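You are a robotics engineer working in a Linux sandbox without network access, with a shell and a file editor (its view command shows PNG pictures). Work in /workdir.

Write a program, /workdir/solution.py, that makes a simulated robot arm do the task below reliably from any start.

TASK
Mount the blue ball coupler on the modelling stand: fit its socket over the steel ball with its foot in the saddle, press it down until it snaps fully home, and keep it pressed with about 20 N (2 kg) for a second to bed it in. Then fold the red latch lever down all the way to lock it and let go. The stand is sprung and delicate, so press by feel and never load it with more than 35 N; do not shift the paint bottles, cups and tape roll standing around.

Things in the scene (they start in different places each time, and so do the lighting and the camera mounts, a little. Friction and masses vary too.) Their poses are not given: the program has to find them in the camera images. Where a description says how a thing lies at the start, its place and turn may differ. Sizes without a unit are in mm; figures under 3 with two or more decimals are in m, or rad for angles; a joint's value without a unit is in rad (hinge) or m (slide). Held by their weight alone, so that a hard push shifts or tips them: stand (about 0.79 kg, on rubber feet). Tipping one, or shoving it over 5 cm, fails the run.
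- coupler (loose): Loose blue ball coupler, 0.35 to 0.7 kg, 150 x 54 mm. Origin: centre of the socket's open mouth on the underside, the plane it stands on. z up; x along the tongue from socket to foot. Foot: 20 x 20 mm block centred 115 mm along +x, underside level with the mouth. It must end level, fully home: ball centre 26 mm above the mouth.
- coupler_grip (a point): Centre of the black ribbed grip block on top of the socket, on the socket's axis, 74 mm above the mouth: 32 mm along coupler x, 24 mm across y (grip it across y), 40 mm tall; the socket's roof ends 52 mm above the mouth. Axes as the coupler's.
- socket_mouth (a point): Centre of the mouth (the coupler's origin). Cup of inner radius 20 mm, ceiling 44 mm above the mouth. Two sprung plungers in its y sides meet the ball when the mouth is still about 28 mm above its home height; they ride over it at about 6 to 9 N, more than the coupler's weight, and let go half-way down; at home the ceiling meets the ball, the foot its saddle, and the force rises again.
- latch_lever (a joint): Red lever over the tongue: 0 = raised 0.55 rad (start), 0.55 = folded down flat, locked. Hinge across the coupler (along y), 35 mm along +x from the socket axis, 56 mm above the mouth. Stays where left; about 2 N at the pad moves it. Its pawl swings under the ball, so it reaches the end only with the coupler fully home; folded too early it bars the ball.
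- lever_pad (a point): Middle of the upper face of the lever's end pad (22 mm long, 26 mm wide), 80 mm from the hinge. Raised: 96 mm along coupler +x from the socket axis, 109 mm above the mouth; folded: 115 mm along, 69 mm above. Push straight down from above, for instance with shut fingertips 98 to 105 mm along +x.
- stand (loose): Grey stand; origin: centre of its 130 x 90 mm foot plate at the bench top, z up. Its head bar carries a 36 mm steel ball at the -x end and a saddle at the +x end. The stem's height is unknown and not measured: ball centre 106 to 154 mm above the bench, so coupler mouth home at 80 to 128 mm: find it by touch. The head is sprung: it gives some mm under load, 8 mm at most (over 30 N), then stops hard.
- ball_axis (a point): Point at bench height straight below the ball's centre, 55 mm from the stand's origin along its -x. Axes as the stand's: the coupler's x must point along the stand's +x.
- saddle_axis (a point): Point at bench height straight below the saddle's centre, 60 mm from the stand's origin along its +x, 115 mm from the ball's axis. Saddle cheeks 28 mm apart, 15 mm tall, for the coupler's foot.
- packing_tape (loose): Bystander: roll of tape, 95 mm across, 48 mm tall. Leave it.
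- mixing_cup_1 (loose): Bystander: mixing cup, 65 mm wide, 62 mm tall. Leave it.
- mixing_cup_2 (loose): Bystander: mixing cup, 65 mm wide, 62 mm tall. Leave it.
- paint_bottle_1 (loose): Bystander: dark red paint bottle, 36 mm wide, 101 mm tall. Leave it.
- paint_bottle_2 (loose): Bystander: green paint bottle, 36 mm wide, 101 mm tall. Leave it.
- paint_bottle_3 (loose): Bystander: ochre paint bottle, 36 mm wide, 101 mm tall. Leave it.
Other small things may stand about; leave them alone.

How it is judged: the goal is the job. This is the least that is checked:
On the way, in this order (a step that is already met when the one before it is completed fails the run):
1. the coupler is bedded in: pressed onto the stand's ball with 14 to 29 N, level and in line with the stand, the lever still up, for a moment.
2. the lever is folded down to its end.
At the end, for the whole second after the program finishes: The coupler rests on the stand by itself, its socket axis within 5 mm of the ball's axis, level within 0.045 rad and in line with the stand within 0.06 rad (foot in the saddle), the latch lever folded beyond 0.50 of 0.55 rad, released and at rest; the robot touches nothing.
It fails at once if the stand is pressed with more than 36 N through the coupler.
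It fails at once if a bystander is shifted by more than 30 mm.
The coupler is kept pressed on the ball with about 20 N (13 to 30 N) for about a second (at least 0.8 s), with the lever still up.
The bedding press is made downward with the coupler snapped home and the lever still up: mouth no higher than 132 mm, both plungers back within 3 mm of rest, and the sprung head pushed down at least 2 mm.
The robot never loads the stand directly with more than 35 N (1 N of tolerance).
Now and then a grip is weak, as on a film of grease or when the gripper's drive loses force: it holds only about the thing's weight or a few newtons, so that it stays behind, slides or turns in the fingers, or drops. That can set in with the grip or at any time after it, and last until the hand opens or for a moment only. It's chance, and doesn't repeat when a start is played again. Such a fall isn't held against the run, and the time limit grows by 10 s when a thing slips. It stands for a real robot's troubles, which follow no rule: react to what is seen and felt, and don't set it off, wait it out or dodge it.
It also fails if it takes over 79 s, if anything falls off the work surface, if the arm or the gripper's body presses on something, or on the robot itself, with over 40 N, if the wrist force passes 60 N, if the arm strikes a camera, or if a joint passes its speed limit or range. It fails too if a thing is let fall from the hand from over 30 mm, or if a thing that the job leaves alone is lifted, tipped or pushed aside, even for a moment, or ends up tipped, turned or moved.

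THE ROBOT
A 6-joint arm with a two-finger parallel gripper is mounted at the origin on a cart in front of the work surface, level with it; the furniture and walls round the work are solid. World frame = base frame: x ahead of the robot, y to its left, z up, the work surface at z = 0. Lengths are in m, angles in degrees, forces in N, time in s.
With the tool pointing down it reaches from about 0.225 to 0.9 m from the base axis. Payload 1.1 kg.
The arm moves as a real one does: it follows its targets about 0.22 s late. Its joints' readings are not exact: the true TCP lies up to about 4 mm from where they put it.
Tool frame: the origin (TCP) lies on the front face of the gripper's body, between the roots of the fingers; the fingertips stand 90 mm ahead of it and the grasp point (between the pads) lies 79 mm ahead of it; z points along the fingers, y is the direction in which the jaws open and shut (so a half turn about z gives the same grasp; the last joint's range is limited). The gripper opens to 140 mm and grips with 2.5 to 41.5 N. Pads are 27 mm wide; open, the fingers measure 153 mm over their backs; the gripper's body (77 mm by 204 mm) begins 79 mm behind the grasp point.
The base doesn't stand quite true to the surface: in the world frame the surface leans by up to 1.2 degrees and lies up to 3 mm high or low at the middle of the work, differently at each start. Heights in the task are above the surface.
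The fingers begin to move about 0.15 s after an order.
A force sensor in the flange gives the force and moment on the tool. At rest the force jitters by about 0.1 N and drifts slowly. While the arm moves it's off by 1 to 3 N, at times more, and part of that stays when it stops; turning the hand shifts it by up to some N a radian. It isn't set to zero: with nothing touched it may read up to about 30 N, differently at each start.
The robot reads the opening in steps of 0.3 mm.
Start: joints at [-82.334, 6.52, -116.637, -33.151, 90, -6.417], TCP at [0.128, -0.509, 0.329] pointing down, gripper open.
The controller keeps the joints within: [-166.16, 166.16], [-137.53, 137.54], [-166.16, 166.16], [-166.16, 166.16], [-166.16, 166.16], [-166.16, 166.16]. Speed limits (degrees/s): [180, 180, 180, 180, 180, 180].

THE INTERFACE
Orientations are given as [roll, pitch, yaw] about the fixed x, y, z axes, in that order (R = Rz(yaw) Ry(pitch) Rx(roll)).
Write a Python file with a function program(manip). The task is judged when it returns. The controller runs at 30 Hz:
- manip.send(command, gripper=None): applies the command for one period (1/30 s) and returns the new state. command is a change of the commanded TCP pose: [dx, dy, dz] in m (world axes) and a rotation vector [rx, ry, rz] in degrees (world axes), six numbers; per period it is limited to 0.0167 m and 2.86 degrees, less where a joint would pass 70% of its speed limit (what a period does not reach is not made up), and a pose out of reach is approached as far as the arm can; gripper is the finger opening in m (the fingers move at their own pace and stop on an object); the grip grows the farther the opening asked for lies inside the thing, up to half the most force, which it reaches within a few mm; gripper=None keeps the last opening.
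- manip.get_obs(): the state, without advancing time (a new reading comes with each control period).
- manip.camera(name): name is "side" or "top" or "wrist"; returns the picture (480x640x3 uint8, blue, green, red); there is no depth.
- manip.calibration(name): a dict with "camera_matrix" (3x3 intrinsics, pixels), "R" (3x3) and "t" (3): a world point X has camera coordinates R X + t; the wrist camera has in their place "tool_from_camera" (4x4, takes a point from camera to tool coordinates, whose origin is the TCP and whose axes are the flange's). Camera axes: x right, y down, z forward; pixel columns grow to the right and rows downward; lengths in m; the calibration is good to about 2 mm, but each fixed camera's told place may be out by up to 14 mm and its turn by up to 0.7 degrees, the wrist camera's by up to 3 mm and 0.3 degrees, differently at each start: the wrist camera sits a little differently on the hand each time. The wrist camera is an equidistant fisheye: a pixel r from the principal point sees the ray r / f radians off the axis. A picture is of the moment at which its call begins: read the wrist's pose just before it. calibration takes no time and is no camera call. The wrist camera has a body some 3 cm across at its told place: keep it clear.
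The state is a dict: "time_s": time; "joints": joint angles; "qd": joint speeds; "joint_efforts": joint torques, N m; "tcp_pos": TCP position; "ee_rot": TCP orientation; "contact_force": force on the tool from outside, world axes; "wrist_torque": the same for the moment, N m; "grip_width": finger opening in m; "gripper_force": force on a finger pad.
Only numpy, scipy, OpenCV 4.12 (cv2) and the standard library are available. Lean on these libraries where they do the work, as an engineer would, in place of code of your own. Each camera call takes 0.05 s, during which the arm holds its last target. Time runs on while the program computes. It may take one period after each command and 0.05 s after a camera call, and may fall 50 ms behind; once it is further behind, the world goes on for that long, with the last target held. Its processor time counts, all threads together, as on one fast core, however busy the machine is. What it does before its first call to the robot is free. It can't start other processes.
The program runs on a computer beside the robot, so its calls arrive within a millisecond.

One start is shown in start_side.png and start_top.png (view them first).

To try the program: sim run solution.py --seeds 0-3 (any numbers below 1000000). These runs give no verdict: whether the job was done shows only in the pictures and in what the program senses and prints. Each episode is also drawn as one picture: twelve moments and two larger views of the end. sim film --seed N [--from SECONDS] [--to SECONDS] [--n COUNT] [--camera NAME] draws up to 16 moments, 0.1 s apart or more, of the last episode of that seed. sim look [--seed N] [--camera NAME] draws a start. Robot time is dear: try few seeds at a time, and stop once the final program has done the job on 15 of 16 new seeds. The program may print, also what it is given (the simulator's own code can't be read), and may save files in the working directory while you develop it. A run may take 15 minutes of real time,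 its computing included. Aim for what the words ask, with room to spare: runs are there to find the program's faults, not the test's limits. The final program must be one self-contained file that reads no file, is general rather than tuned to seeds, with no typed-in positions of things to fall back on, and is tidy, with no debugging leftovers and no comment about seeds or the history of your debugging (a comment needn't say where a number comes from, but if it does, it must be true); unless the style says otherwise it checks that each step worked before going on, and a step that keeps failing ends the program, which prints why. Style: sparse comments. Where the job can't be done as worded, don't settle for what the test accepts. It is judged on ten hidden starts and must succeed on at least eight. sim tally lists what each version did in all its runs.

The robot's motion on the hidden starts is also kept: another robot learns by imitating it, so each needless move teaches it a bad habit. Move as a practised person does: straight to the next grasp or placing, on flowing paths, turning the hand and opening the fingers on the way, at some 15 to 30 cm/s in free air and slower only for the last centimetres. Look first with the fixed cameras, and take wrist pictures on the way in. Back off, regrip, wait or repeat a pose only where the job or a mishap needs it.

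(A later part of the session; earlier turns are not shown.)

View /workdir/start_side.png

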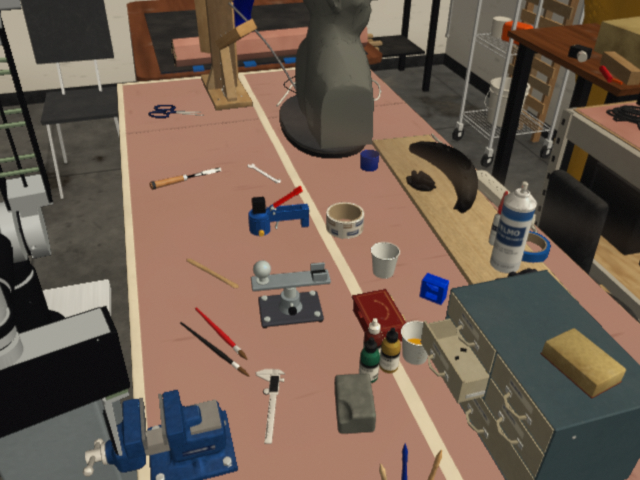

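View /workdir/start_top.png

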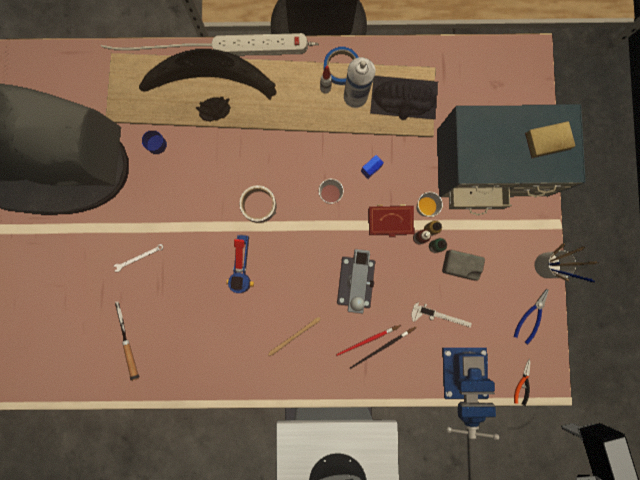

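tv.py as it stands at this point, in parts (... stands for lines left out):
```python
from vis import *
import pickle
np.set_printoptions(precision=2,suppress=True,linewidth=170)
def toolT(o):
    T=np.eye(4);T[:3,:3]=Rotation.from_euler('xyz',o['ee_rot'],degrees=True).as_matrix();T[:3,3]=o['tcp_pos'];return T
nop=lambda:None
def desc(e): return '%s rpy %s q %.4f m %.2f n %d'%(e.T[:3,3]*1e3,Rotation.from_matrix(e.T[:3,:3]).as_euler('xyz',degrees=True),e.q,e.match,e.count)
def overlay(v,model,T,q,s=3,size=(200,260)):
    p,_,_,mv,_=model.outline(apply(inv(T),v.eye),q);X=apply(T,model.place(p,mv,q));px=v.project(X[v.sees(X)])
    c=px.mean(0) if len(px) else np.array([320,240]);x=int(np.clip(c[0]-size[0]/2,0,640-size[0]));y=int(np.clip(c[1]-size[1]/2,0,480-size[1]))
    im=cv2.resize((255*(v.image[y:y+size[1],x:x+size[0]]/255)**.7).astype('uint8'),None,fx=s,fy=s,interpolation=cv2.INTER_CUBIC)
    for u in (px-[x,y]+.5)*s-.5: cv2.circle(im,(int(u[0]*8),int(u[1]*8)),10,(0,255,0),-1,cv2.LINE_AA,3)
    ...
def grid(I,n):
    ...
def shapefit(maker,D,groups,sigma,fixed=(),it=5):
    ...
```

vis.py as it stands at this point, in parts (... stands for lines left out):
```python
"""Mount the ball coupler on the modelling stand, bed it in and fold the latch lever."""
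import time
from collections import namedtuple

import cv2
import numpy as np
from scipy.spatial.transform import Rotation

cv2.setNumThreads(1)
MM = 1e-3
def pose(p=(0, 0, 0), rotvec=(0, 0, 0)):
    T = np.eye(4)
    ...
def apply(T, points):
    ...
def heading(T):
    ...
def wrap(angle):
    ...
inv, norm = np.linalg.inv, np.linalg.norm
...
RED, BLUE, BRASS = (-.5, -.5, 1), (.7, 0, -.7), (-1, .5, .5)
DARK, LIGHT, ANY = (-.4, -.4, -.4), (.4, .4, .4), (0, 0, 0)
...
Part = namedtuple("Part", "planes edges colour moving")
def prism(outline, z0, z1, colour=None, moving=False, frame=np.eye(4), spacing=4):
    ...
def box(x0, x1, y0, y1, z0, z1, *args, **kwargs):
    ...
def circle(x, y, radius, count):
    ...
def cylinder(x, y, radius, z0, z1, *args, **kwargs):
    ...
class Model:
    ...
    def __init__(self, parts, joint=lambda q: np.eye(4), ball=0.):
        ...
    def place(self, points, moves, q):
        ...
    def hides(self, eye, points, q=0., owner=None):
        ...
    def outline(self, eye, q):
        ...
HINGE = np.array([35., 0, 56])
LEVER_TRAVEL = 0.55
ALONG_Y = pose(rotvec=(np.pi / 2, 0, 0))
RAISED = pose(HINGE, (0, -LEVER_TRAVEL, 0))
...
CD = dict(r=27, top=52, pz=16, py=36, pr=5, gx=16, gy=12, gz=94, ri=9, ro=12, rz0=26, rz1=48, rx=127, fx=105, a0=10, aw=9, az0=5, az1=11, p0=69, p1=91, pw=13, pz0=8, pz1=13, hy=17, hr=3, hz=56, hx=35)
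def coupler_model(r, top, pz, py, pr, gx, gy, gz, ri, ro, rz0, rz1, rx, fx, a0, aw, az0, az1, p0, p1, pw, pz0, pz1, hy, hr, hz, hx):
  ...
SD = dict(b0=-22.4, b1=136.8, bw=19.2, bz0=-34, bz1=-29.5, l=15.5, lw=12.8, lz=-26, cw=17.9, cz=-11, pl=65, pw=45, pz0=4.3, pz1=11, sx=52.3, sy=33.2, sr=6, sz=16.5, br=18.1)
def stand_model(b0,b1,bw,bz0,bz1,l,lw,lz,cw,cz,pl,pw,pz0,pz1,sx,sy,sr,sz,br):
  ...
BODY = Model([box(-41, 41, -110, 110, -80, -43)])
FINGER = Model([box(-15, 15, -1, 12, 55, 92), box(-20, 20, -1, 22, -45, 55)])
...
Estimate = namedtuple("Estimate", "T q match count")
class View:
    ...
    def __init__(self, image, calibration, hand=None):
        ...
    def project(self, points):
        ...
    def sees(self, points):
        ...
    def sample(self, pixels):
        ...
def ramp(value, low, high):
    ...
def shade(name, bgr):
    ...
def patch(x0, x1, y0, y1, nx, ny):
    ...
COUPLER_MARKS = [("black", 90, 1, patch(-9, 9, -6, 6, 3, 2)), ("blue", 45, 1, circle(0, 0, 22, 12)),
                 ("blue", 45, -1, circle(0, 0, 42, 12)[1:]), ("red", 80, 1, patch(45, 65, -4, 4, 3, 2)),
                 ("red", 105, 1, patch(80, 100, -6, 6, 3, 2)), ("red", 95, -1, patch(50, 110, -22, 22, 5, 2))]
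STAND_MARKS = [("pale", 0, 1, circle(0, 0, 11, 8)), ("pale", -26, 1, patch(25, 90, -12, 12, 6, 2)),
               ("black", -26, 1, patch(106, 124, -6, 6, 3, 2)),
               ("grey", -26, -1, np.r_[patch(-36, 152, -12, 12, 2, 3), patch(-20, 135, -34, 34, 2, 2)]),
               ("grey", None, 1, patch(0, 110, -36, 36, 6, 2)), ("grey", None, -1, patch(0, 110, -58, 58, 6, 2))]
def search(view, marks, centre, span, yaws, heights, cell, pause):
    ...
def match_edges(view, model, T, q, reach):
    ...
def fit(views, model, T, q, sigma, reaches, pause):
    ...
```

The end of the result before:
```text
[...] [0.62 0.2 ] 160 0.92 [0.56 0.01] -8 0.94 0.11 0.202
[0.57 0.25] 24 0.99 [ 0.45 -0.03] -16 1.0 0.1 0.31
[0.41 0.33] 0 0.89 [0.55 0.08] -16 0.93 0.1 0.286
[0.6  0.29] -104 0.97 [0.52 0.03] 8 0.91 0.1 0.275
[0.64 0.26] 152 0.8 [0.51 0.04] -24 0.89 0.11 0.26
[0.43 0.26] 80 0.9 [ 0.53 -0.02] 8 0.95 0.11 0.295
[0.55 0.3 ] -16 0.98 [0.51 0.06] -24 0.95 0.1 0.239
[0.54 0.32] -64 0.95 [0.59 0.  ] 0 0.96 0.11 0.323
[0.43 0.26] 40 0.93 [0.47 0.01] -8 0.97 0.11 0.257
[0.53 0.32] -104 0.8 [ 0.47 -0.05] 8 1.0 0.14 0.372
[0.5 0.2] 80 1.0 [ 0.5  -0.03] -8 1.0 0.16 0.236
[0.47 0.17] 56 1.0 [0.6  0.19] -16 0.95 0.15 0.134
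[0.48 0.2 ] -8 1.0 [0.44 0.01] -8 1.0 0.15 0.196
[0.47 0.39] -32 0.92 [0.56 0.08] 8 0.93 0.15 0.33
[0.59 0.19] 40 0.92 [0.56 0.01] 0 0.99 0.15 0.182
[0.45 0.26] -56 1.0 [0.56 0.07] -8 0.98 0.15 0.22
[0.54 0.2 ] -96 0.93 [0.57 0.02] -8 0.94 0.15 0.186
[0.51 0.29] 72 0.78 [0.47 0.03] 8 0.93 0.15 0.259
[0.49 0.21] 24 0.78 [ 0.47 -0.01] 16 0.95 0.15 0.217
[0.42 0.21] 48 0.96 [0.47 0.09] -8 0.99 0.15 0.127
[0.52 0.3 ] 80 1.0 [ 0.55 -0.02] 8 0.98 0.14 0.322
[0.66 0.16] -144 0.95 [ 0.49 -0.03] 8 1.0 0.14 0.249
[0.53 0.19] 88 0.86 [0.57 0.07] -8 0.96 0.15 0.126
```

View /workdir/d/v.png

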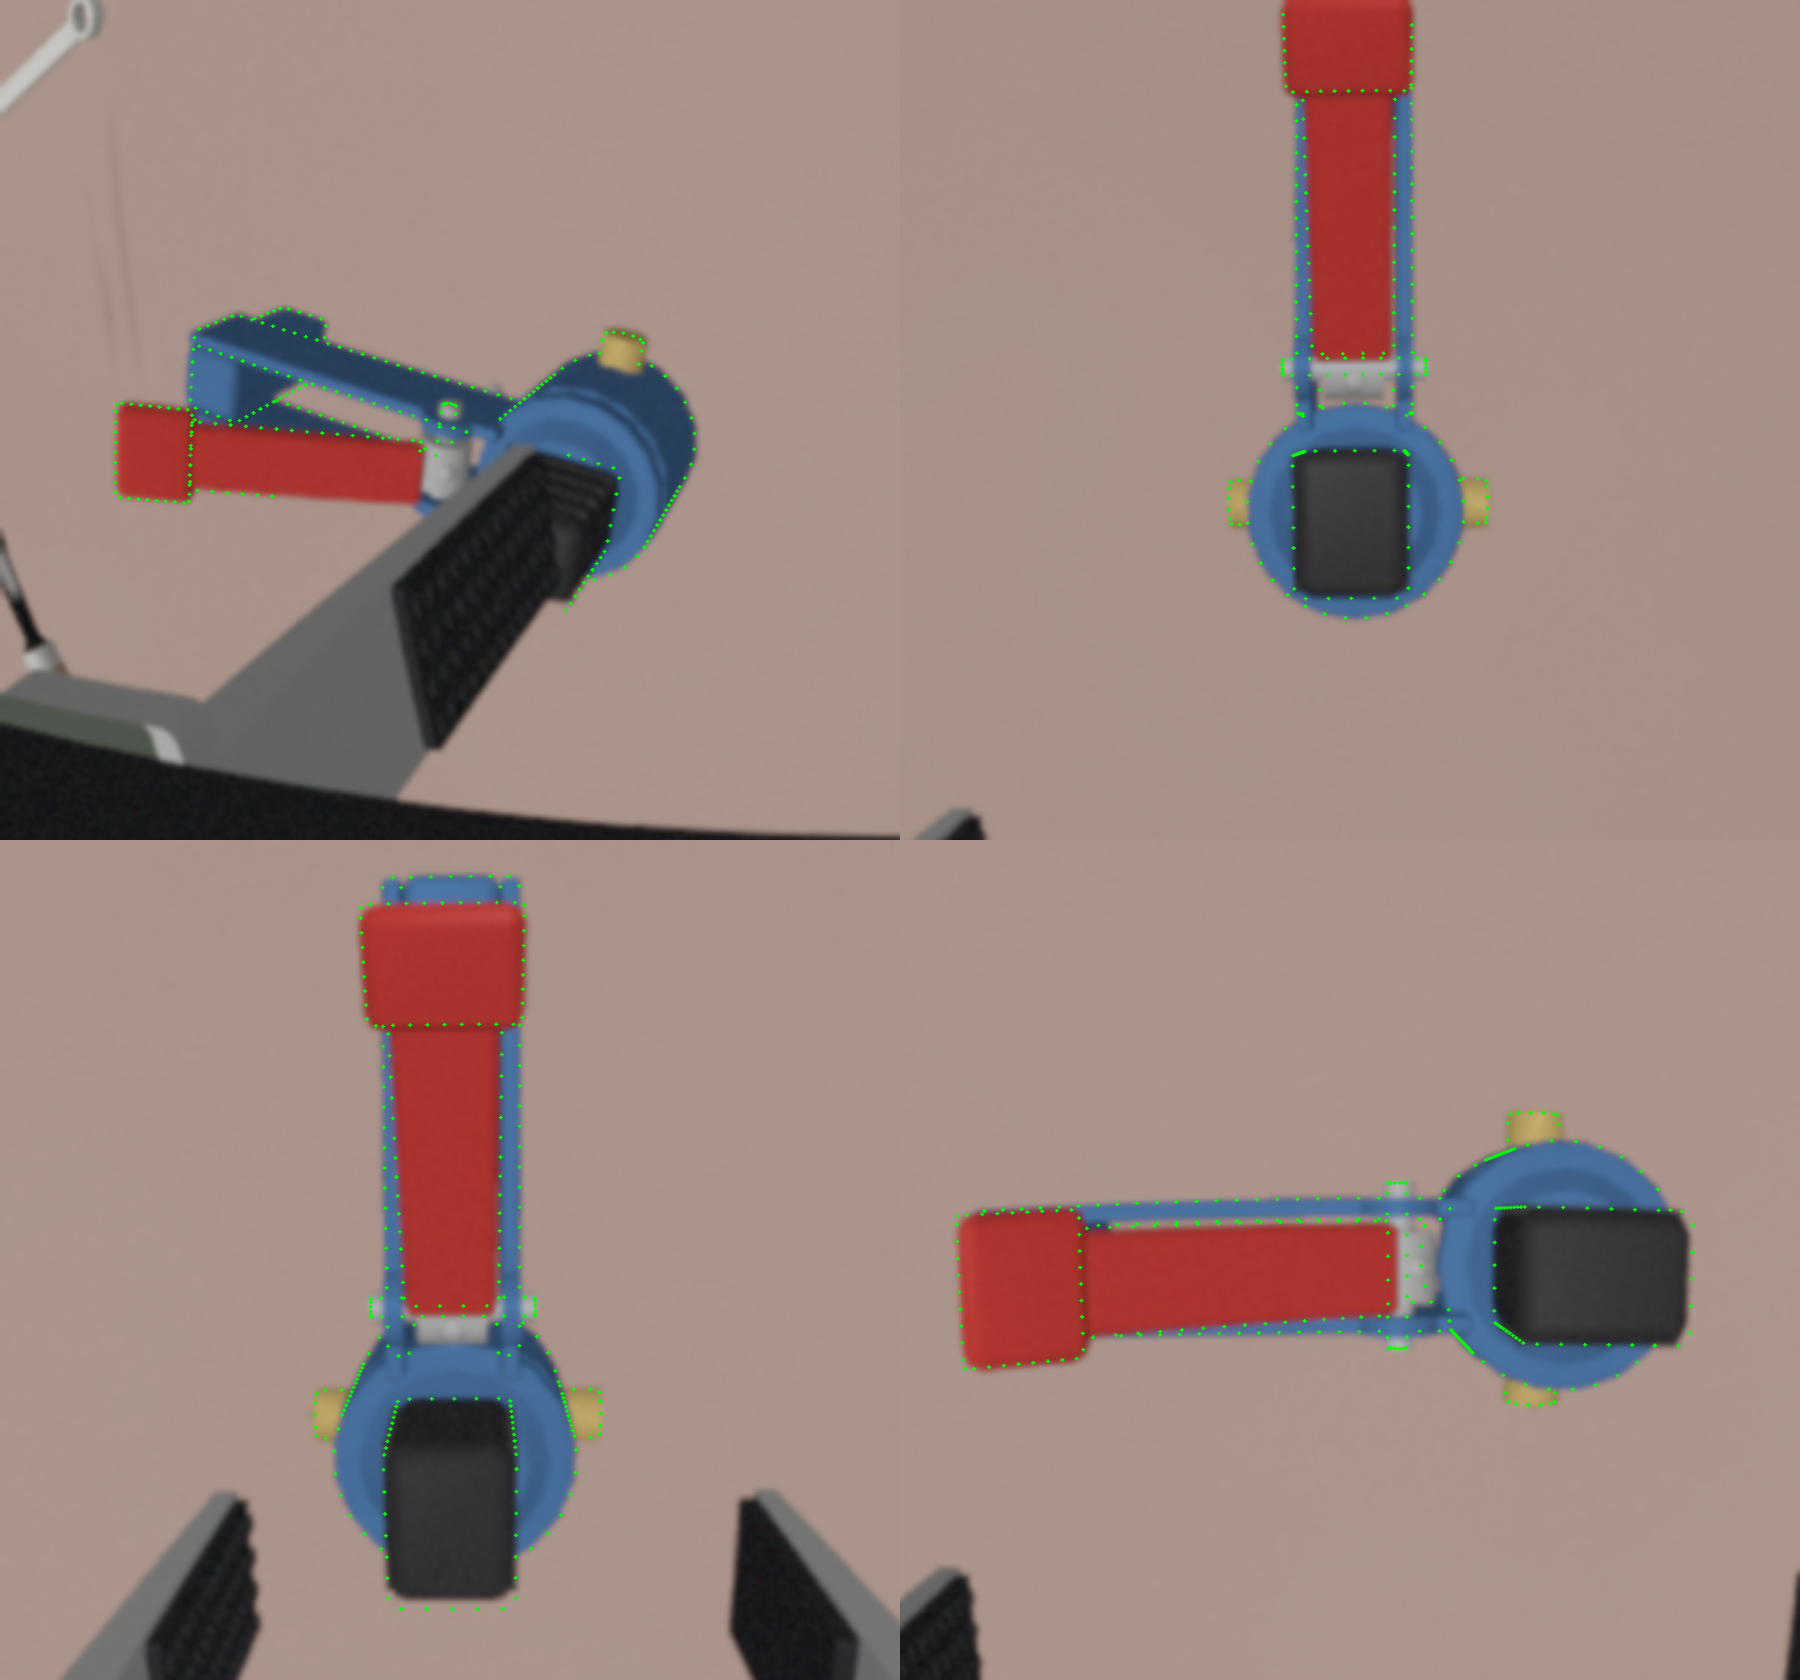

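```bash
cd /workdir; python3 - <<'E'
import re
s=open('vis.py').read()
s=re.sub(r"CD = dict\(.*\)\n","CD = dict(r=26.6, top=51, pz=13, py=35.3, pr=6, gx=15, gy=11.9, gz=93.5, ri=9.5, ro=13.7, rz0=30, rz1=52, rx=125, fx=106, a0=8.4, aw=9.1, az0=8, az1=10, p0=70, p1=90.6, pw=12.5, pz0=9, pz1=12, hy=16.9, hr=2.2, hz=56, hx=35)\n",s)
open('vis.py','w').write(s)
E
cat > act.py <<'E'

# ---------------------------------------------------------------- arm

PERIOD, LAG = 1 / 30, .22
SPEED, TURN_RATE = .29, np.radians(76)
WRIST_RANGE = np.radians(164)
FINGER_LENGTH = .09
DOWN = pose(rotvec=(np.pi, 0, 0))
XY, Z, TURN, ALL = [0, 1], [2], [3, 4, 5], slice(6)


def to_pose(c):
    """Tool coordinates are x, y, z, yaw and a tilt about the world's x and y."""
    return pose(c[:3], (c[4], c[5], 0)) @ pose(rotvec=(0, 0, c[3])) @ DOWN


def to_coords(T, yaw_near):
    up = -T[:3, 2]
    tilt = np.array([-up[1], up[0], 0]) / np.sinc(np.arccos(min(up[2], 1)) / np.pi)
    yaw = heading(pose(rotvec=-tilt) @ T)
    return np.r_[T[:3, 3], yaw_near + wrap(yaw - yaw_near), tilt[:2]]


def progress(t, duration, blend):
    """Share of a stroke done at time t: steady speed between two cosine ramps."""
    def run_up(t):
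        u = np.clip(t, 0, blend)
        return (u - blend / np.pi * np.sin(np.pi * u / blend)) / 2 + max(t - blend, 0)
    return (run_up(t) - run_up(t - duration + blend)) / (duration - blend)


class Arm:
    """The target is a sum of overlapping strokes, so paths flow and can be corrected on the move."""

    def __init__(self, manip):
        self.manip, self.opening, self.watch = manip, None, None
        self.wrist_calibration = manip.calibration("wrist")
        self.forces = deque(maxlen=8)
        self.read(manip.get_obs())
        base, last = np.radians(self.obs["joints"][[0, 5]])
        self.sent = to_coords(self.tool, base - last)
        self.sidestep = self.sent[1] * np.cos(base) - self.sent[0] * np.sin(base)
        self.clock, self.goal, self.strokes = 0., self.sent.copy(), []

    def read(self, obs):
        self.obs, self.busy_since = obs, time.thread_time()
        self.tool = pose(obs["tcp_pos"], Rotation.from_euler("xyz", obs["ee_rot"], degrees=True).as_rotvec())
        self.forces.append(self.tool[:3, :3].T @ obs["contact_force"])

    def base_angle(self, c):
        return np.arctan2(c[1], c[0]) - np.arcsin(self.sidestep / np.hypot(c[0], c[1]))

    def coords(self, T):
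        """Coordinates for a tool pose, its yaw held to what the last joint allows."""
        base = self.base_angle(T[:3, 3])
        c = to_coords(T, base)
        c[3] = np.clip(c[3], base - WRIST_RANGE, base + WRIST_RANGE)
        return c

    @property
    def position(self):
        return self.tool[:3, 3]

    def target(self, t):
        return self.goal - sum(d * (1 - progress(t - t0, *shape)) for d, t0, *shape in self.strokes)

    def time_left(self):
        return max([t0 + duration - self.clock for _, t0, duration, _ in self.strokes] + [0])

    def stroke(self, goal, duration, delay=0., axes=ALL, blend=.5):
        delta = np.zeros(6)
        delta[axes] = (goal - self.goal)[axes]
        self.goal = self.goal + delta
        self.strokes.append((delta, self.clock + delay, duration, min(blend, duration / 2)))

    def shift(self, offset, duration, delay=0.):
        self.stroke(self.goal + np.r_[offset, 0, 0, 0], duration, delay)

    def halt(self):
        self.goal, self.strokes = self.sent.copy(), []

    def tick(self):
        self.clock += PERIOD
        want = self.target(self.clock)
        base = self.base_angle(want)
        want[3] = np.clip(want[3], base - WRIST_RANGE, base + WRIST_RANGE)
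        step = want - self.sent
        last_joint = step[3] - (base - self.base_angle(self.sent))
        step /= max(1, norm(step[:3]) / .014, norm(step[3:]) / .049, abs(last_joint) / .066)
        turn = Rotation.from_matrix((to_pose(self.sent + step) @ inv(to_pose(self.sent)))[:3, :3])
        self.sent = self.sent + step
        before = self.obs["time_s"]
        self.read(self.manip.send(np.r_[step[:3], turn.as_rotvec(degrees=True)], self.opening))
        self.clock += np.clip(self.obs["time_s"] - before - PERIOD, 0, .05)
        self.strokes = [s for s in self.strokes if s[1] + s[2] > self.clock]
        if self.watch:
            self.watch()

    def pause(self):
        """Called from within long computations to keep the arm moving."""
        if time.thread_time() - self.busy_since > .016:
            self.tick()

    def run(self, until=lambda: False, after=.6):
        """Move until the condition holds (True) or `after` seconds past the last stroke (False)."""
        end = self.clock + self.time_left() + after
        while not until():
            if self.clock >= end:
                return False
            self.tick()
        return True

    def settle(self, within):
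        self.run(lambda: not self.strokes and norm(self.position - self.goal[:3]) < within)

    def look(self):
        hand = self.tool, self.obs["grip_width"]
        view = View(self.manip.camera("wrist"), self.wrist_calibration, hand)
        self.tick()
        return view

    def tare(self):
        self.zero = np.mean(self.forces, 0)

    def force(self):
        return self.tool[:3, :3] @ (np.mean(list(self.forces)[-2:], 0) - self.zero)


# ---------------------------------------------------------------- the job

BALL_RADIUS, HOME_DEPTH = .018, .026
GRIP_HEIGHT = .057      # fingertips above the mouth, just clear of the socket's roof
BED_FORCE, BED_TIME = 21., 1.15
LEVER_FORCE = 7.


class Failure(Exception):
    pass


class Mishap(Exception):
    pass


def travel_time(distance, speed=SPEED, blend=.5):
    return abs(distance) / speed + blend


def angle_between(A, B):
    return Rotation.from_matrix(A[:3, :3].T @ B[:3, :3]).magnitude()


class Job:
    def __init__(self, manip):
        self.manip, self.arm = manip, Arm(manip)

    def survey(self, marks, height):
        view = View(self.manip.camera("top"), self.manip.calibration("top"))
        return search(view, marks, (.55, .05), (.3, .45), np.radians(np.arange(0, 360, 8)), [height], .004, self.arm.pause)

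    def find_coupler(self, view):
        yaws = heading(self.coupler) + np.radians(np.arange(-12, 13, 4))
        T, score = search(view, COUPLER_MARKS, self.coupler[:2, 3], (.045, .045), yaws, [0], .003, self.arm.pause)
        found = fit([view], COUPLER, T, 0, [.02, .02, .01, .015, .015, .1, .002], (10, 7, 5, 3), self.arm.pause)
        LOG('coupler', found, score)
        return found

    def find_stand(self, view):
        yaws = heading(self.stand) + np.radians(np.arange(-8, 9, 4))
        T, score = search(view, STAND_MARKS, self.stand[:2, 3], (.04, .04), yaws, (.112, .13, .148), .003, self.arm.pause)
        found = fit([view], STAND, T, T[2, 3], [.02, .02, .03, .015, .015, .1, .03], (10, 7, 5, 3, 3), self.arm.pause)
        LOG('stand', found, score)
        return found

    def grasp_coords(self):
        return self.arm.coords(self.coupler @ pose((0, 0, GRIP_HEIGHT + FINGER_LENGTH)) @ DOWN)

    def pick(self):
        arm = self.arm
        goal = self.grasp_coords() + [0, 0, .07, 0, 0, 0]
        across = travel_time(norm((goal - arm.goal)[XY]))
        turning = travel_time(goal[3] - arm.goal[3], TURN_RATE)
        duration = max(across, turning)
        arm.stroke(goal, duration, axes=XY)
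        arm.stroke(goal, duration, axes=TURN)
        arm.stroke(goal, 1.1, max(duration - .7, 0), Z)
        arm.opening = .07
        arm.run(lambda: arm.time_left() < .5)
        found = self.find_coupler(arm.look())
        self.stand[:2, 3] += found.T[:2, 3] - self.coupler[:2, 3]
        self.coupler = found.T
        goal = self.grasp_coords()
        arm.stroke(goal, .5, axes=XY + TURN)
        arm.stroke(goal, .9, axes=Z)
        arm.run(lambda: arm.position[2] < goal[2] + .06)
        found = fit([arm.look()], COUPLER, self.coupler, 0, [.005, .005, .005, .015, .015, .05, .002], (5, 3, 3), arm.pause)
        LOG('coupler2', found)
        self.coupler = found.T
        arm.stroke(self.grasp_coords(), .35)
        arm.run(lambda: norm(arm.position - arm.goal[:3]) < .005)
        arm.opening = .012
        arm.tick()
        arm.tare()
        arm.run(lambda: arm.obs["gripper_force"] > 15, after=1.)
        self.held = inv(arm.tool) @ self.coupler
        LOG('gripped', arm.obs['grip_width'], arm.obs['gripper_force'], np.degrees(wrap(heading(self.coupler)-heading(arm.tool))))

    def track_held(self, view, reaches=(10, 6, 4, 3)):
        found = fit([view], COUPLER, view.hand[0] @ self.held, 0, [.004, .004, .004, .015, .1, .1, .002], reaches, self.arm.pause)
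        self.held = inv(view.hand[0]) @ found.T
        LOG('held', found._replace(T=DOWN @ self.held))
        return found

    def mount_coords(self, above_home, aside=0.):
        return self.arm.coords(self.stand @ pose((0, aside, above_home - HOME_DEPTH)) @ inv(self.held))

    def carry(self):
        arm = self.arm
        clear = HOME_DEPTH + BALL_RADIUS + .02
        goal = self.mount_coords(clear + .024, .08)
        rise = travel_time(goal[2] - arm.goal[2], .25)
        arm.stroke(goal, rise, axes=Z)
        delay = .6
        duration = max(travel_time(norm((goal - arm.goal)[XY]), .25), travel_time(goal[3] - arm.goal[3], TURN_RATE), .8)
        arm.stroke(goal, duration, delay, XY + TURN)
        arm.run(lambda: arm.position[2] > self.coupler[2, 3] + .18)
        self.track_held(arm.look())
        arm.run(lambda: arm.time_left() < .3)
        view = arm.look()
        found = self.find_stand(view)
        self.stand, self.stem = found.T, found.q
        view = arm.look()
        arm.stroke(self.mount_coords(clear), .8)
        found = fit([view], STAND, self.stand, self.stem, [.005, .005, .005, .015, .015, .05, .005], (4, 3, 3), arm.pause)
        LOG('stand2', found, apply(inv(self.stand), (view.hand[0] @ self.held)[:3, 3]))
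        self.stand, self.stem = found.T, found.q
        self.track_held(view)
        arm.stroke(self.mount_coords(clear), .5)
        arm.run(lambda: arm.time_left() < .25)

    def press(self, direction, force, lead):
        """One period of force control: the target leads the hand as far as the missing force asks."""
        arm = self.arm
        felt = arm.force()
        missing = force - felt[2]
        ahead = (arm.goal[:3] - arm.position) @ direction
        speed = np.clip((np.clip(missing / 4500, -lead, lead) - ahead) / .1 + missing / 4500 / LAG, -.03, lead / LAG)
        arm.goal[:3] += direction * speed * PERIOD
        side = norm(felt[:2])
        arm.goal[:2] += felt[:2] / max(side, 1e-6) * np.clip(side - 1.5, 0, 8) * .0006 * PERIOD
        arm.tick()
        return felt[2]

    def seat(self):
        arm = self.arm
        arm.stroke(self.mount_coords(.034), .7)
        arm.run(lambda: arm.time_left() < .1)
        arm.tare()
        arm.halt()
        down, held_for, end = -self.stand[:3, 2], 0., arm.clock + 8
        while held_for < BED_TIME and arm.clock < end:
            force = self.press(down, BED_FORCE, .007)
            held_for = held_for + PERIOD if abs(force - BED_FORCE) < 3.5 else 0
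        view = arm.look()
        self.track_held(view)
        LOG('seated', force, apply(inv(self.stand), (view.hand[0] @ self.held)[:3, 3]))
        arm.shift(-down * .004, .3)
        arm.run(lambda: arm.time_left() < .05)
        arm.opening = .045
        arm.run(lambda: arm.obs["grip_width"] > .028)

    def fold(self):
        arm = self.arm
        mounted = self.stand @ pose((0, 0, -HOME_DEPTH))
        tips = lambda x, z: arm.coords(mounted @ pose((x, 0, z + FINGER_LENGTH)) @ DOWN)
        arm.stroke(tips(0, .135), .75)
        arm.stroke(tips(.098, .135), .8, .35)
        arm.run(lambda: arm.position[2] > tips(0, .1)[2])
        arm.opening = 0.
        view = arm.look()
        found = fit([view], COUPLER, mounted, 0, [.005, .005, .005, .05, .05, .05, .05], (6, 4, 3), arm.pause)
        LOG('mounted', found._replace(T=inv(mounted) @ found.T))
        arm.run(lambda: arm.time_left() < .1)
        arm.stroke(tips(.111, .076), 1., blend=.3)
        arm.run(lambda: arm.position[2] < tips(0, .128)[2] and arm.time_left() < .8)
        arm.tare()
        arm.run(lambda: arm.force()[2] > LEVER_FORCE or arm.time_left() < .1)
        arm.halt()
        end = arm.clock + 3
        while self.press(-mounted[:3, 2], LEVER_FORCE + 3, .004) < LEVER_FORCE and arm.clock < end:
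            pass
        LOG('lever', arm.force(), apply(inv(mounted) @ arm.tool, [0, 0, FINGER_LENGTH]))
        arm.stroke(tips(.07, .15), .8)
        arm.settle(.01)
        found = fit([arm.look()], COUPLER, mounted, LEVER_TRAVEL, [.005, .005, .005, .02, .02, .05, .2], (8, 5, 3, 3), arm.pause)
        LOG('final', found._replace(T=inv(mounted) @ found.T))

    def run(self):
        self.coupler, a = self.survey(COUPLER_MARKS, 0)
        self.stand, b = self.survey(STAND_MARKS, .13)
        LOG('survey', a, b)
        self.pick()
        self.carry()
        self.seat()
        self.fold()


def program(manip):
    try:
        Job(manip).run()
    except Failure as why:
        print("Stopped:", why)
E
sed -i 's/from collections import namedtuple/from collections import deque, namedtuple/' vis.py
cat > shim.py <<'E'

import pickle as _pk, traceback as _tb
_R = dict(log=[], pics=[], ev=[])
def LOG(tag, *a):
    np.set_printoptions(precision=4, suppress=True, linewidth=170)
    f = lambda e: '%s rpy %s q %.4f m %.2f n %d' % (np.round(e.T[:3,3]*1e3,1), np.round(Rotation.from_matrix(e.T[:3,:3]).as_euler('xyz',degrees=True),2), e.q, e.match, e.count) if isinstance(e, Estimate) else (str(np.round(e,4)) if not isinstance(e,str) else e)
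    t = _R['log'][-1][0]['time_s'] if _R['log'] else 0
    print('%.2f' % t, tag, *map(f, a)); _R['ev'].append((t, tag, len(_R['pics'])-1, [tuple(x) if isinstance(x, Estimate) else x for x in a]))
class _M:
    def __init__(s, m): s.m = m; s.get_obs = m.get_obs; s.calibration = m.calibration
    def send(s, c, g=None):
        o = s.m.send(c, g); _R['log'].append((o, np.array(c), g)); return o
    def camera(s, n):
        o = _R['log'][-1][0] if _R['log'] else s.m.get_obs(); im = s.m.camera(n); _R['pics'].append((n, o, im)); return im
_program = program
def program(manip):
    _R['o0'] = manip.get_obs()
    try: _program(_M(manip))
    except Exception: print(_tb.format_exc())
    _R['cal'] = {n: manip.calibration(n) for n in ('wrist', 'top', 'side')}
    name = '/workdir/d/run_%d.pkl' % int(time.time()*1000 % 1e9); print(name)
    _pk.dump(_R, open(name, 'wb'))
E
cat vis.py act.py shim.py > dev.py; sim run dev.py --seeds 0
```

```text
seed 0: ran (24.7 s)
  peaks (forces smoothed over 0.04 s; joint_speed as a share of its limit): {'wrist_N': 10.12, 'joint_speed': 0.34}
  printed:
    0.43 survey 0.9712 0.9682
    3.95 coupler [466. 276.   8.] rpy [ 0.12 -0.39 74.01] q -0.0000 m 0.86 n 243 0.9583
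    4.47 coupler2 [466.3 276.3   7.7] rpy [ 0.1  -0.6  74.07] q -0.0001 m 0.81 n 200
    5.37 gripped 0.0238 20.7516 -0.0119
    6.08 held [   0.     0.2 -147.5] rpy [ 0.09 -0.26  0.02] q 0.0001 m 0.64 n 126
    7.70 stand [595.5  31.6 135.7] rpy [  0.61  -0.11 -21.4 ] q 0.1354 m 0.90 n 265 0.9359
    7.78 stand2 [595.5  32.  136.2] rpy [  0.63  -0.19 -21.43] q 0.1355 m 0.90 n 264 [-0.0117  0.0848  0.0535]
    7.82 held [  -0.1    0.2 -147.5] rpy [ 0.07 -0.23  0.01] q 0.0001 m 0.64 n 126
    17.07 held [  -0.1    0.2 -147.5] rpy [ 0.22 -0.18  0.17] q 0.0000 m 0.63 n 125
    17.07 seated 10.1065 [ 0.0016 -0.0001 -0.0274]
    18.22 mounted [ 0.1 -0.5  0.1] rpy [ 0.19 -0.12 -0.04] q 0.0008 m 0.78 n 191
    22.48 lever [-1.0564  0.363   6.2023] [ 0.1115 -0.0001  0.0665]
    23.40 final [-0.6 -1.1  1.8] rpy [-0.39  0.06 -0.23] q 0.5704 m 0.62 n 80
    /workdir/d/run_218363673.pkl
seed 0 drawn, picture: /workdir/pics/film_4_0.png
1 run
```

```bash
cd /workdir; cat > pl.py <<'E'
import sys,glob,pickle,numpy as np,os
np.set_printoptions(precision=2,suppress=True,linewidth=200)
f=sys.argv[1] if sys.argv[1]!='-' else max(glob.glob('d/run_*'),key=os.path.getmtime)
R=pickle.load(open(f,'rb'));a,b,n=float(sys.argv[2]),float(sys.argv[3]),int(sys.argv[4])
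p=R['o0']['tcp_pos'].copy()
for i,(o,c,g) in enumerate(R['log']):
    p=p+c[:3]
    if a<=o['time_s']<=b and i%n==0: print('%.2f'%o['time_s'],o['tcp_pos']*1e3,(p-o['tcp_pos'])*1e3,o['contact_force'],o['wrist_torque'],'%.1f %.1f'%(o['grip_width']*1e3,o['gripper_force']),o['ee_rot'])
E
python3 pl.py - 4.5 12 4; python3 pl.py - 16.8 23 5
```

View /workdir/pics/film_4_0.png

```text
4.50 [467.76 275.82 201.41] [ -1.73  -0.86 -28.65] [ -3.63  -8.51 -11.11] [-0.32  0.04  0.09] 70.1 0.0 [179.97  -0.43  73.59]
4.63 [466.84 275.59 186.99] [ -0.78  -0.71 -27.06] [ -3.52  -8.01 -10.5 ] [-0.31  0.04  0.1 ] 70.1 0.0 [179.89  -0.57  73.93]
4.77 [465.94 275.34 169.54] [  0.16  -0.55 -14.52] [ -4.43  -9.17 -11.29] [-0.33  0.04  0.09] 70.1 0.0 [-179.95   -0.51   74.06]
4.90 [465.59 275.39 159.64] [ 0.5  -0.61 -4.94] [ -3.65  -8.39 -11.22] [-0.32  0.04  0.09] 70.1 0.0 [-179.9    -0.57   74.14]
5.03 [465.77 275.45 156.57] [ 0.33 -0.67 -1.87] [ -3.93  -8.48 -11.05] [-0.32  0.04  0.09] 70.1 0.0 [-179.94   -0.66   74.16]
5.17 [466.08 275.19 155.93] [ 0.02 -0.41 -1.24] [ -4.35  -9.13 -10.77] [-0.33  0.05  0.09] 59.6 0.0 [-179.98   -0.7    74.13]
5.30 [466.16 274.91 155.5 ] [-0.06 -0.13 -0.8 ] [ -3.82  -8.35 -10.96] [-0.33  0.04  0.09] 32.1 0.0 [-179.96   -0.69   74.1 ]
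5.43 [466.19 274.84 155.39] [-0.1  -0.06 -0.45] [-5.6  -8.58 -8.59] [-0.41  0.33  0.06] 23.8 20.7 [-179.95   -0.7    74.08]
5.57 [466.19 274.84 155.39] [-0.1  -0.06  5.39] [-5.69 -8.94 -8.39] [-0.41  0.32  0.06] 23.8 20.7 [-179.95   -0.7    74.08]
5.70 [465.11 274.16 156.2 ] [ 0.99  0.62 22.97] [ -3.4   -8.28 -16.8 ] [-0.46 -0.01  0.08] 23.8 20.7 [-179.66   -0.45   74.07]
5.83 [463.6  273.41 166.97] [ 2.49  1.38 41.99] [ -3.65  -8.63 -18.24] [-0.49  0.07  0.1 ] 23.8 20.7 [-179.41   -0.22   74.06]
5.97 [464.29 273.71 191.09] [ 1.81  1.07 51.19] [ -3.08  -8.46 -16.12] [-0.48  0.05  0.09] 23.8 20.7 [-179.49   -0.29   74.06]
6.15 [465.35 274.19 231.08] [ 3.12 -1.92 56.99] [ -3.19  -7.67 -16.22] [-0.42 -0.04  0.08] 23.8 20.7 [-179.77   -0.53   74.06]
6.28 [465.85 272.57 262.18] [10.95 -9.1  55.  ] [ -5.96  -8.17 -17.15] [-0.45  0.17  0.1 ] 23.8 20.7 [-179.44   -0.26   73.22]
6.42 [472.32 267.39 297.88] [ 18.77 -19.05  36.6 ] [ -6.25  -6.83 -16.43] [-0.37  0.17  0.11] 23.8 20.7 [-179.72   -0.5    69.75]
6.55 [483.22 255.75 321.88] [ 24.43 -24.92  17.67] [ -6.83  -7.35 -15.9 ] [-0.37  0.21  0.1 ] 23.8 20.7 [-179.73   -0.49   62.97]
6.68 [497.79 239.87 333.68] [ 26.45 -26.6    6.01] [ -4.73  -5.82 -15.3 ] [-0.36  0.22  0.09] 23.8 20.7 [-179.7    -0.37   53.95]
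6.82 [513.64 222.63 337.51] [ 27.19 -26.91   2.18] [ -6.34  -4.72 -16.46] [-0.33  0.28  0.08] 23.8 20.7 [-179.68   -0.24   44.1 ]
6.95 [529.95 205.14 337.89] [ 27.49 -26.98   1.79] [ -7.6   -2.94 -15.57] [-0.27  0.33  0.08] 23.8 20.7 [-179.67   -0.06   34.03]
7.08 [546.49 187.66 337.95] [ 27.55 -27.06   1.73] [ -6.81  -1.21 -16.05] [-0.19  0.34  0.06] 23.8 20.7 [-179.72    0.06   23.91]
7.22 [563.07 170.19 337.96] [ 27.56 -27.14   1.73] [ -7.33   0.94 -16.34] [-0.1   0.36  0.07] 23.8 20.7 [-179.8     0.13   13.77]
7.35 [579.67 152.71 337.94] [ 27.23 -26.86   1.75] [ -5.65   1.74 -15.34] [-0.03  0.37  0.06] 23.8 20.7 [-179.89    0.18    3.63]
7.48 [596.07 135.41 337.9 ] [ 23.4  -22.86   1.79] [ -5.67   3.46 -16.28] [0.02 0.35 0.06] 23.8 20.7 [-179.99    0.19   -6.34]
7.67 [613.55 116.68 337.62] [ 12.77 -11.38   2.07] [ -5.34   4.68 -17.09] [0.14 0.34 0.06] 23.8 20.7 [179.9    0.18 -16.84]
7.85 [622.57 107.   337.59] [ 3.92 -2.29  2.03] [ -3.77   4.43 -16.17] [0.12 0.3  0.05] 23.8 20.7 [179.85   0.15 -22.36]
7.98 [624.76 105.21 338.45] [-1.08 -6.99 -0.36] [ -4.23   4.83 -16.37] [0.19 0.31 0.06] 23.8 20.7 [179.89   0.04 -23.51]
8.12 [624.66 101.39 338.15] [ -8.88 -21.55  -4.4 ] [ -3.74   6.12 -15.82] [0.3  0.26 0.07] 23.8 20.7 [179.93  -0.02 -23.67]
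8.25 [619.54  88.45 335.39] [-14.14 -33.05  -7.54] [ -3.46   5.17 -15.76] [0.27 0.3  0.07] 23.8 20.7 [-179.93   -0.08  -23.28]
8.38 [610.59  67.24 330.57] [-12.97 -30.36  -7.28] [ -4.58   5.08 -15.51] [0.17 0.35 0.06] 23.8 20.7 [-179.8    -0.05  -22.68]
8.52 [601.89  46.58 325.68] [ -6.98 -16.19  -6.35] [ -4.86   4.34 -16.37] [0.04 0.39 0.05] 23.8 20.7 [-179.68    0.02  -22.13]
8.65 [597.01  34.6  321.86] [ -2.16  -4.41 -11.01] [ -4.36   3.25 -16.15] [0.05 0.38 0.06] 23.8 20.7 [-179.53   -0.03  -21.76]
8.78 [595.6   31.16 316.51] [ -0.67  -0.88 -16.7 ] [ -3.35   4.58 -15.29] [0.11 0.34 0.06] 23.8 20.7 [-179.41   -0.17  -21.53]
8.92 [595.16  30.73 306.12] [ -0.18  -0.39 -13.21] [ -4.49   4.25 -15.39] [0.13 0.35 0.06] 23.8 20.7 [-179.43   -0.08  -21.43]
9.05 [594.8   30.66 296.51] [ 0.18 -0.31 -3.71] [ -4.79   3.89 -16.67] [0.13 0.36 0.07] 23.8 20.7 [-179.48    0.09  -21.4 ]
9.18 [594.96  30.51 293.54] [ 0.05 -0.12 -4.85] [ -4.39   4.4  -15.49] [0.14 0.35 0.06] 23.8 20.7 [-179.46    0.04  -21.41]
9.32 [595.28  30.39 291.4 ] [-0.25  0.02 -4.8 ] [ -4.1    4.55 -15.63] [0.14 0.34 0.06] 23.8 20.7 [-179.42   -0.09  -21.42]
9.45 [595.04  30.33 288.12] [ 0.01  0.1  -4.56] [ -4.37   4.46 -15.95] [0.13 0.37 0.06] 23.8 20.7 [-179.44   -0.02  -21.42]
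9.58 [595.46  30.31 286.22] [-0.4   0.15 -5.  ] [ -5.88   3.92 -11.53] [0.04 0.76 0.07] 23.8 20.7 [-179.4    -0.13  -21.43]
9.72 [596.06  30.2  284.79] [-1.02  0.24 -4.15] [-5.87  3.49 -8.81] [0.   0.7  0.06] 23.8 20.7 [-179.36   -0.29  -21.43]
9.85 [596.37  30.16 283.74] [-1.33  0.28 -3.71] [-3.96  3.84 -6.92] [0.04 0.35 0.06] 23.8 20.7 [-179.34   -0.35  -21.43]
9.98 [596.3   30.14 282.68] [-1.27  0.3  -3.24] [-2.93  3.25 -7.59] [-0.09 -0.03  0.05] 23.8 20.7 [-179.35   -0.33  -21.43]
10.12 [595.61  30.19 280.71] [-0.54  0.26 -2.88] [-1.86  3.89 -9.2 ] [-0.01 -0.08  0.06] 23.8 20.7 [-179.41   -0.14  -21.43]
10.25 [594.66  30.3  277.99] [ 0.46  0.17 -2.85] [ -3.99   4.44 -10.43] [0.14 0.2  0.05] 23.8 20.7 [-179.47    0.1   -21.43]
10.38 [594.15  30.38 274.98] [ 0.99  0.12 -3.01] [ -4.78   4.96 -12.25] [0.28 0.43 0.06] 23.8 20.7 [-179.5     0.23  -21.43]
10.52 [594.05  30.4  271.81] [ 1.13  0.13 -3.43] [ -4.89   5.51 -14.07] [0.35 0.51 0.06] 23.8 20.7 [-179.51    0.27  -21.43]
10.65 [594.11  30.39 268.47] [ 1.08  0.17 -3.78] [ -4.49   4.93 -15.37] [0.31 0.5  0.06] 23.8 20.7 [-179.51    0.27  -21.44]
10.78 [594.2   30.39 264.93] [ 1.03  0.21 -4.14] [ -5.37   4.87 -17.18] [0.32 0.52 0.07] 23.8 20.7 [-179.5     0.26  -21.44]
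10.92 [594.39  30.37 261.39] [ 0.87  0.27 -4.69] [ -4.33   5.74 -18.92] [0.46 0.44 0.05] 23.8 20.7 [-179.49    0.22  -21.45]
11.05 [595.64  30.12 259.36] [-0.36  0.55 -5.8 ] [ -4.05   4.46 -15.4 ] [0.1  0.34 0.06] 23.8 20.7 [-179.46   -0.11  -21.45]
11.18 [596.16  30.11 257.33] [-0.93  0.57 -4.69] [-8.82  5.05 -8.79] [0.23 1.25 0.05] 23.8 20.7 [-179.41   -0.25  -21.46]
11.32 [596.19  30.13 256.11] [-1.27  0.58 -3.44] [-11.7   4.9  -4.5] [0.28 1.81 0.04] 23.8 20.8 [-179.38   -0.31  -21.47]
11.45 [596.12  30.14 255.88] [-1.68  0.61 -2.99] [-11.83   5.27  -3.69] [0.28 1.88 0.03] 23.8 20.8 [-179.37   -0.35  -21.47]
11.58 [596.02  30.14 255.77] [-2.04  0.65 -2.82] [-10.88   5.09  -3.41] [0.29 1.74 0.04] 23.8 20.7 [-179.36   -0.38  -21.47]
11.72 [595.89  30.15 255.75] [-2.32  0.69 -2.76] [-10.01   5.14  -3.45] [0.27 1.54 0.06] 23.8 20.7 [-179.35   -0.4   -21.47]
11.85 [595.7   30.16 255.94] [-2.43  0.71 -3.01] [-8.53  4.89 -4.18] [0.28 1.27 0.07] 23.8 20.7 [-179.34   -0.44  -21.47]
11.98 [595.56  30.16 256.06] [-2.47  0.72 -3.23] [-7.04  4.9  -4.73] [0.26 1.06 0.07] 23.8 20.7 [-179.32   -0.47  -21.47]
16.88 [595.23  30.17 256.25] [-2.61  0.81 -3.55] [-5.04  4.84 -5.66] [0.23 0.64 0.07] 23.8 20.7 [-179.29   -0.56  -21.48]
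17.10 [595.23  30.17 256.25] [-2.61  0.81 -3.51] [-5.04  5.12 -5.67] [0.22 0.64 0.06] 23.8 20.7 [-179.29   -0.56  -21.48]
17.27 [595.21  30.17 256.34] [-2.62  0.78 -0.42] [-4.97  4.86 -6.53] [0.21 0.61 0.07] 23.8 20.7 [-179.29   -0.57  -21.48]
17.43 [594.52  30.21 257.32] [-1.94  0.73 -0.61] [ -0.38   4.05 -10.18] [ 0.09 -0.55  0.07] 23.8 20.7 [-179.32   -0.46  -21.48]
17.60 [592.57  30.44 256.15] [0.02 0.5  0.91] [ -4.29   4.16 -12.05] [0.06 0.21 0.06] 39.6 0.0 [-179.48    0.01  -21.46]
17.77 [592.06  30.69 256.57] [ 0.76  0.13 12.99] [ -4.51   4.46 -11.79] [0.07 0.2  0.06] 44.9 0.0 [-179.5     0.1   -21.45]
17.93 [591.88  30.73 266.43] [ 1.7  -0.27 34.79] [ -4.12   4.86 -11.42] [0.06 0.18 0.05] 44.9 0.0 [-179.53    0.21  -21.44]
18.10 [593.61  30.65 294.13] [10.7  -4.45 34.43] [ -5.17   3.93 -11.68] [0.06 0.22 0.06] 44.9 0.0 [-179.45   -0.04  -21.44]
18.32 [606.12  27.03 327.53] [ 41.22 -17.73   7.85] [ -5.62   4.55 -10.94] [0.08 0.31 0.06] 44.9 0.0 [-179.3    -0.45  -21.31]
18.48 [637.57  15.09 336.99] [ 39.51 -17.45  -1.5 ] [ -4.52   3.91 -11.56] [0.06 0.2  0.07] 21.3 0.0 [-179.28   -0.54  -21.3 ]
18.65 [668.38   2.62 336.78] [16.93 -8.21 -1.49] [ -4.26   4.87 -11.72] [0.06 0.17 0.06] 0.8 0.0 [-179.35   -0.36  -21.36]
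18.82 [681.73  -3.07 336.05] [ 5.11 -3.04 -7.79] [ -4.46   5.27 -10.93] [0.06 0.19 0.06] 0.6 0.0 [-179.35   -0.33  -21.37]
18.98 [685.59  -5.08 330.59] [  4.19  -2.02 -16.15] [ -4.5    4.25 -11.  ] [0.06 0.23 0.06] 0.6 0.0 [-179.36   -0.29  -21.38]
19.15 [689.29  -6.64 318.49] [  3.48  -1.46 -18.1 ] [ -4.26   3.97 -10.54] [0.07 0.2  0.06] 0.6 0.0 [-179.35   -0.32  -21.41]
19.32 [693.52  -8.3  306.37] [  2.23  -0.81 -19.99] [-1.63  2.72 -6.48] [-0.21 -0.44  0.06] 0.6 2.0 [-179.27   -0.63  -21.44]
19.48 [695.54  -9.25 290.9 ] [  2.14  -0.5  -13.62] [-2.77  3.85 -8.37] [-0.06 -0.21  0.06] 0.6 1.3 [-179.35   -0.36  -21.45]
19.65 [696.45  -9.59 279.19] [ 1.22 -0.19  0.24] [-3.32  4.54 -8.97] [ 0.01 -0.03  0.06] 0.6 0.8 [-179.44   -0.02  -21.43]
19.82 [696.86  -9.62 278.69] [ 0.83 -0.14 -1.93] [-5.5   4.46 -8.76] [0.1  0.4  0.06] 0.6 0.6 [-179.4    -0.09  -21.42]
19.98 [697.4   -9.68 277.38] [ 0.3  -0.06 -1.8 ] [-5.51  4.34 -9.16] [0.09 0.4  0.06] 0.6 0.7 [-179.38   -0.19  -21.42]
20.15 [697.64  -9.71 276.02] [ 0.07 -0.02 -1.97] [-4.83  4.39 -8.98] [0.06 0.37 0.06] 0.6 0.7 [-179.37   -0.23  -21.42]
20.32 [697.78  -9.84 274.72] [-0.07  0.12 -1.95] [-4.6   4.26 -9.03] [0.05 0.3  0.05] 0.6 0.7 [-179.36   -0.26  -21.43]
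20.48 [697.9   -9.93 273.51] [-0.17  0.23 -2.01] [-3.88  4.04 -9.35] [0.01 0.17 0.04] 0.6 0.7 [-179.35   -0.28  -21.43]
20.65 [697.99  -9.98 272.34] [-0.26  0.29 -2.05] [-3.09  4.02 -9.2 ] [-0.03  0.04  0.05] 0.6 0.8 [-179.35   -0.31  -21.44]
20.82 [698.03 -10.   271.16] [-0.29  0.32 -1.98] [-2.98  3.9  -8.81] [-0.05 -0.05  0.05] 0.6 0.8 [-179.36   -0.31  -21.44]
20.98 [697.89  -9.98 269.8 ] [-0.14  0.31 -1.87] [-3.15  3.74 -8.75] [-0.03 -0.06  0.06] 0.6 0.8 [-179.37   -0.28  -21.44]
21.15 [697.84  -9.98 268.51] [-0.08  0.32 -1.87] [-2.82  4.19 -8.88] [-0.03 -0.06  0.06] 0.6 0.8 [-179.37   -0.27  -21.44]
21.32 [697.97  -9.98 267.68] [-0.2   0.32 -1.79] [-4.45  4.84 -6.99] [0.05 0.21 0.06] 0.6 2.0 [-179.36   -0.31  -21.43]
21.48 [698.04  -9.98 267.18] [-0.28  0.33 -1.38] [-4.98  4.79 -4.89] [0.09 0.35 0.07] 0.6 2.7 [-179.35   -0.34  -21.43]
21.65 [698.07  -9.98 267.07] [-0.3   0.33 -1.3 ] [-5.08  5.16 -4.73] [0.1  0.42 0.07] 0.6 2.9 [-179.34   -0.35  -21.43]
21.82 [698.07  -9.98 267.04] [-0.3   0.32 -1.31] [-5.15  4.98 -4.65] [0.11 0.43 0.07] 0.6 2.9 [-179.34   -0.35  -21.43]
21.98 [698.07  -9.98 267.03] [-0.31  0.32 -1.22] [-5.29  4.96 -4.53] [0.1  0.43 0.07] 0.6 3.0 [-179.34   -0.36  -21.43]
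22.15 [698.07  -9.98 267.03] [-0.31  0.32 -1.22] [-5.57  5.09 -4.73] [0.11 0.43 0.06] 0.6 3.0 [-179.34   -0.36  -21.43]
22.32 [698.07  -9.98 267.03] [-0.31  0.32 -1.27] [-5.35  5.03 -4.5 ] [0.1  0.43 0.07] 0.6 3.0 [-179.34   -0.36  -21.43]
22.48 [698.07  -9.98 267.03] [-0.31  0.32 -1.24] [-5.2   4.68 -4.5 ] [0.1  0.44 0.06] 0.6 3.0 [-179.34   -0.36  -21.43]
22.65 [698.07  -9.98 267.03] [-2.42  1.1   3.39] [-5.25  4.74 -4.51] [0.11 0.43 0.07] 0.6 3.0 [-179.34   -0.36  -21.43]
22.82 [695.75  -9.74 268.7 ] [-11.03   4.86  25.65] [ -3.23   5.14 -11.58] [0.06 0.17 0.06] 0.6 0.0 [-179.41   -0.12  -21.47]
22.98 [685.86  -6.47 286.96] [-16.62   7.26  41.31] [ -5.23   4.54 -12.35] [0.06 0.19 0.07] 0.6 0.0 [-179.48    0.13  -21.49]
```

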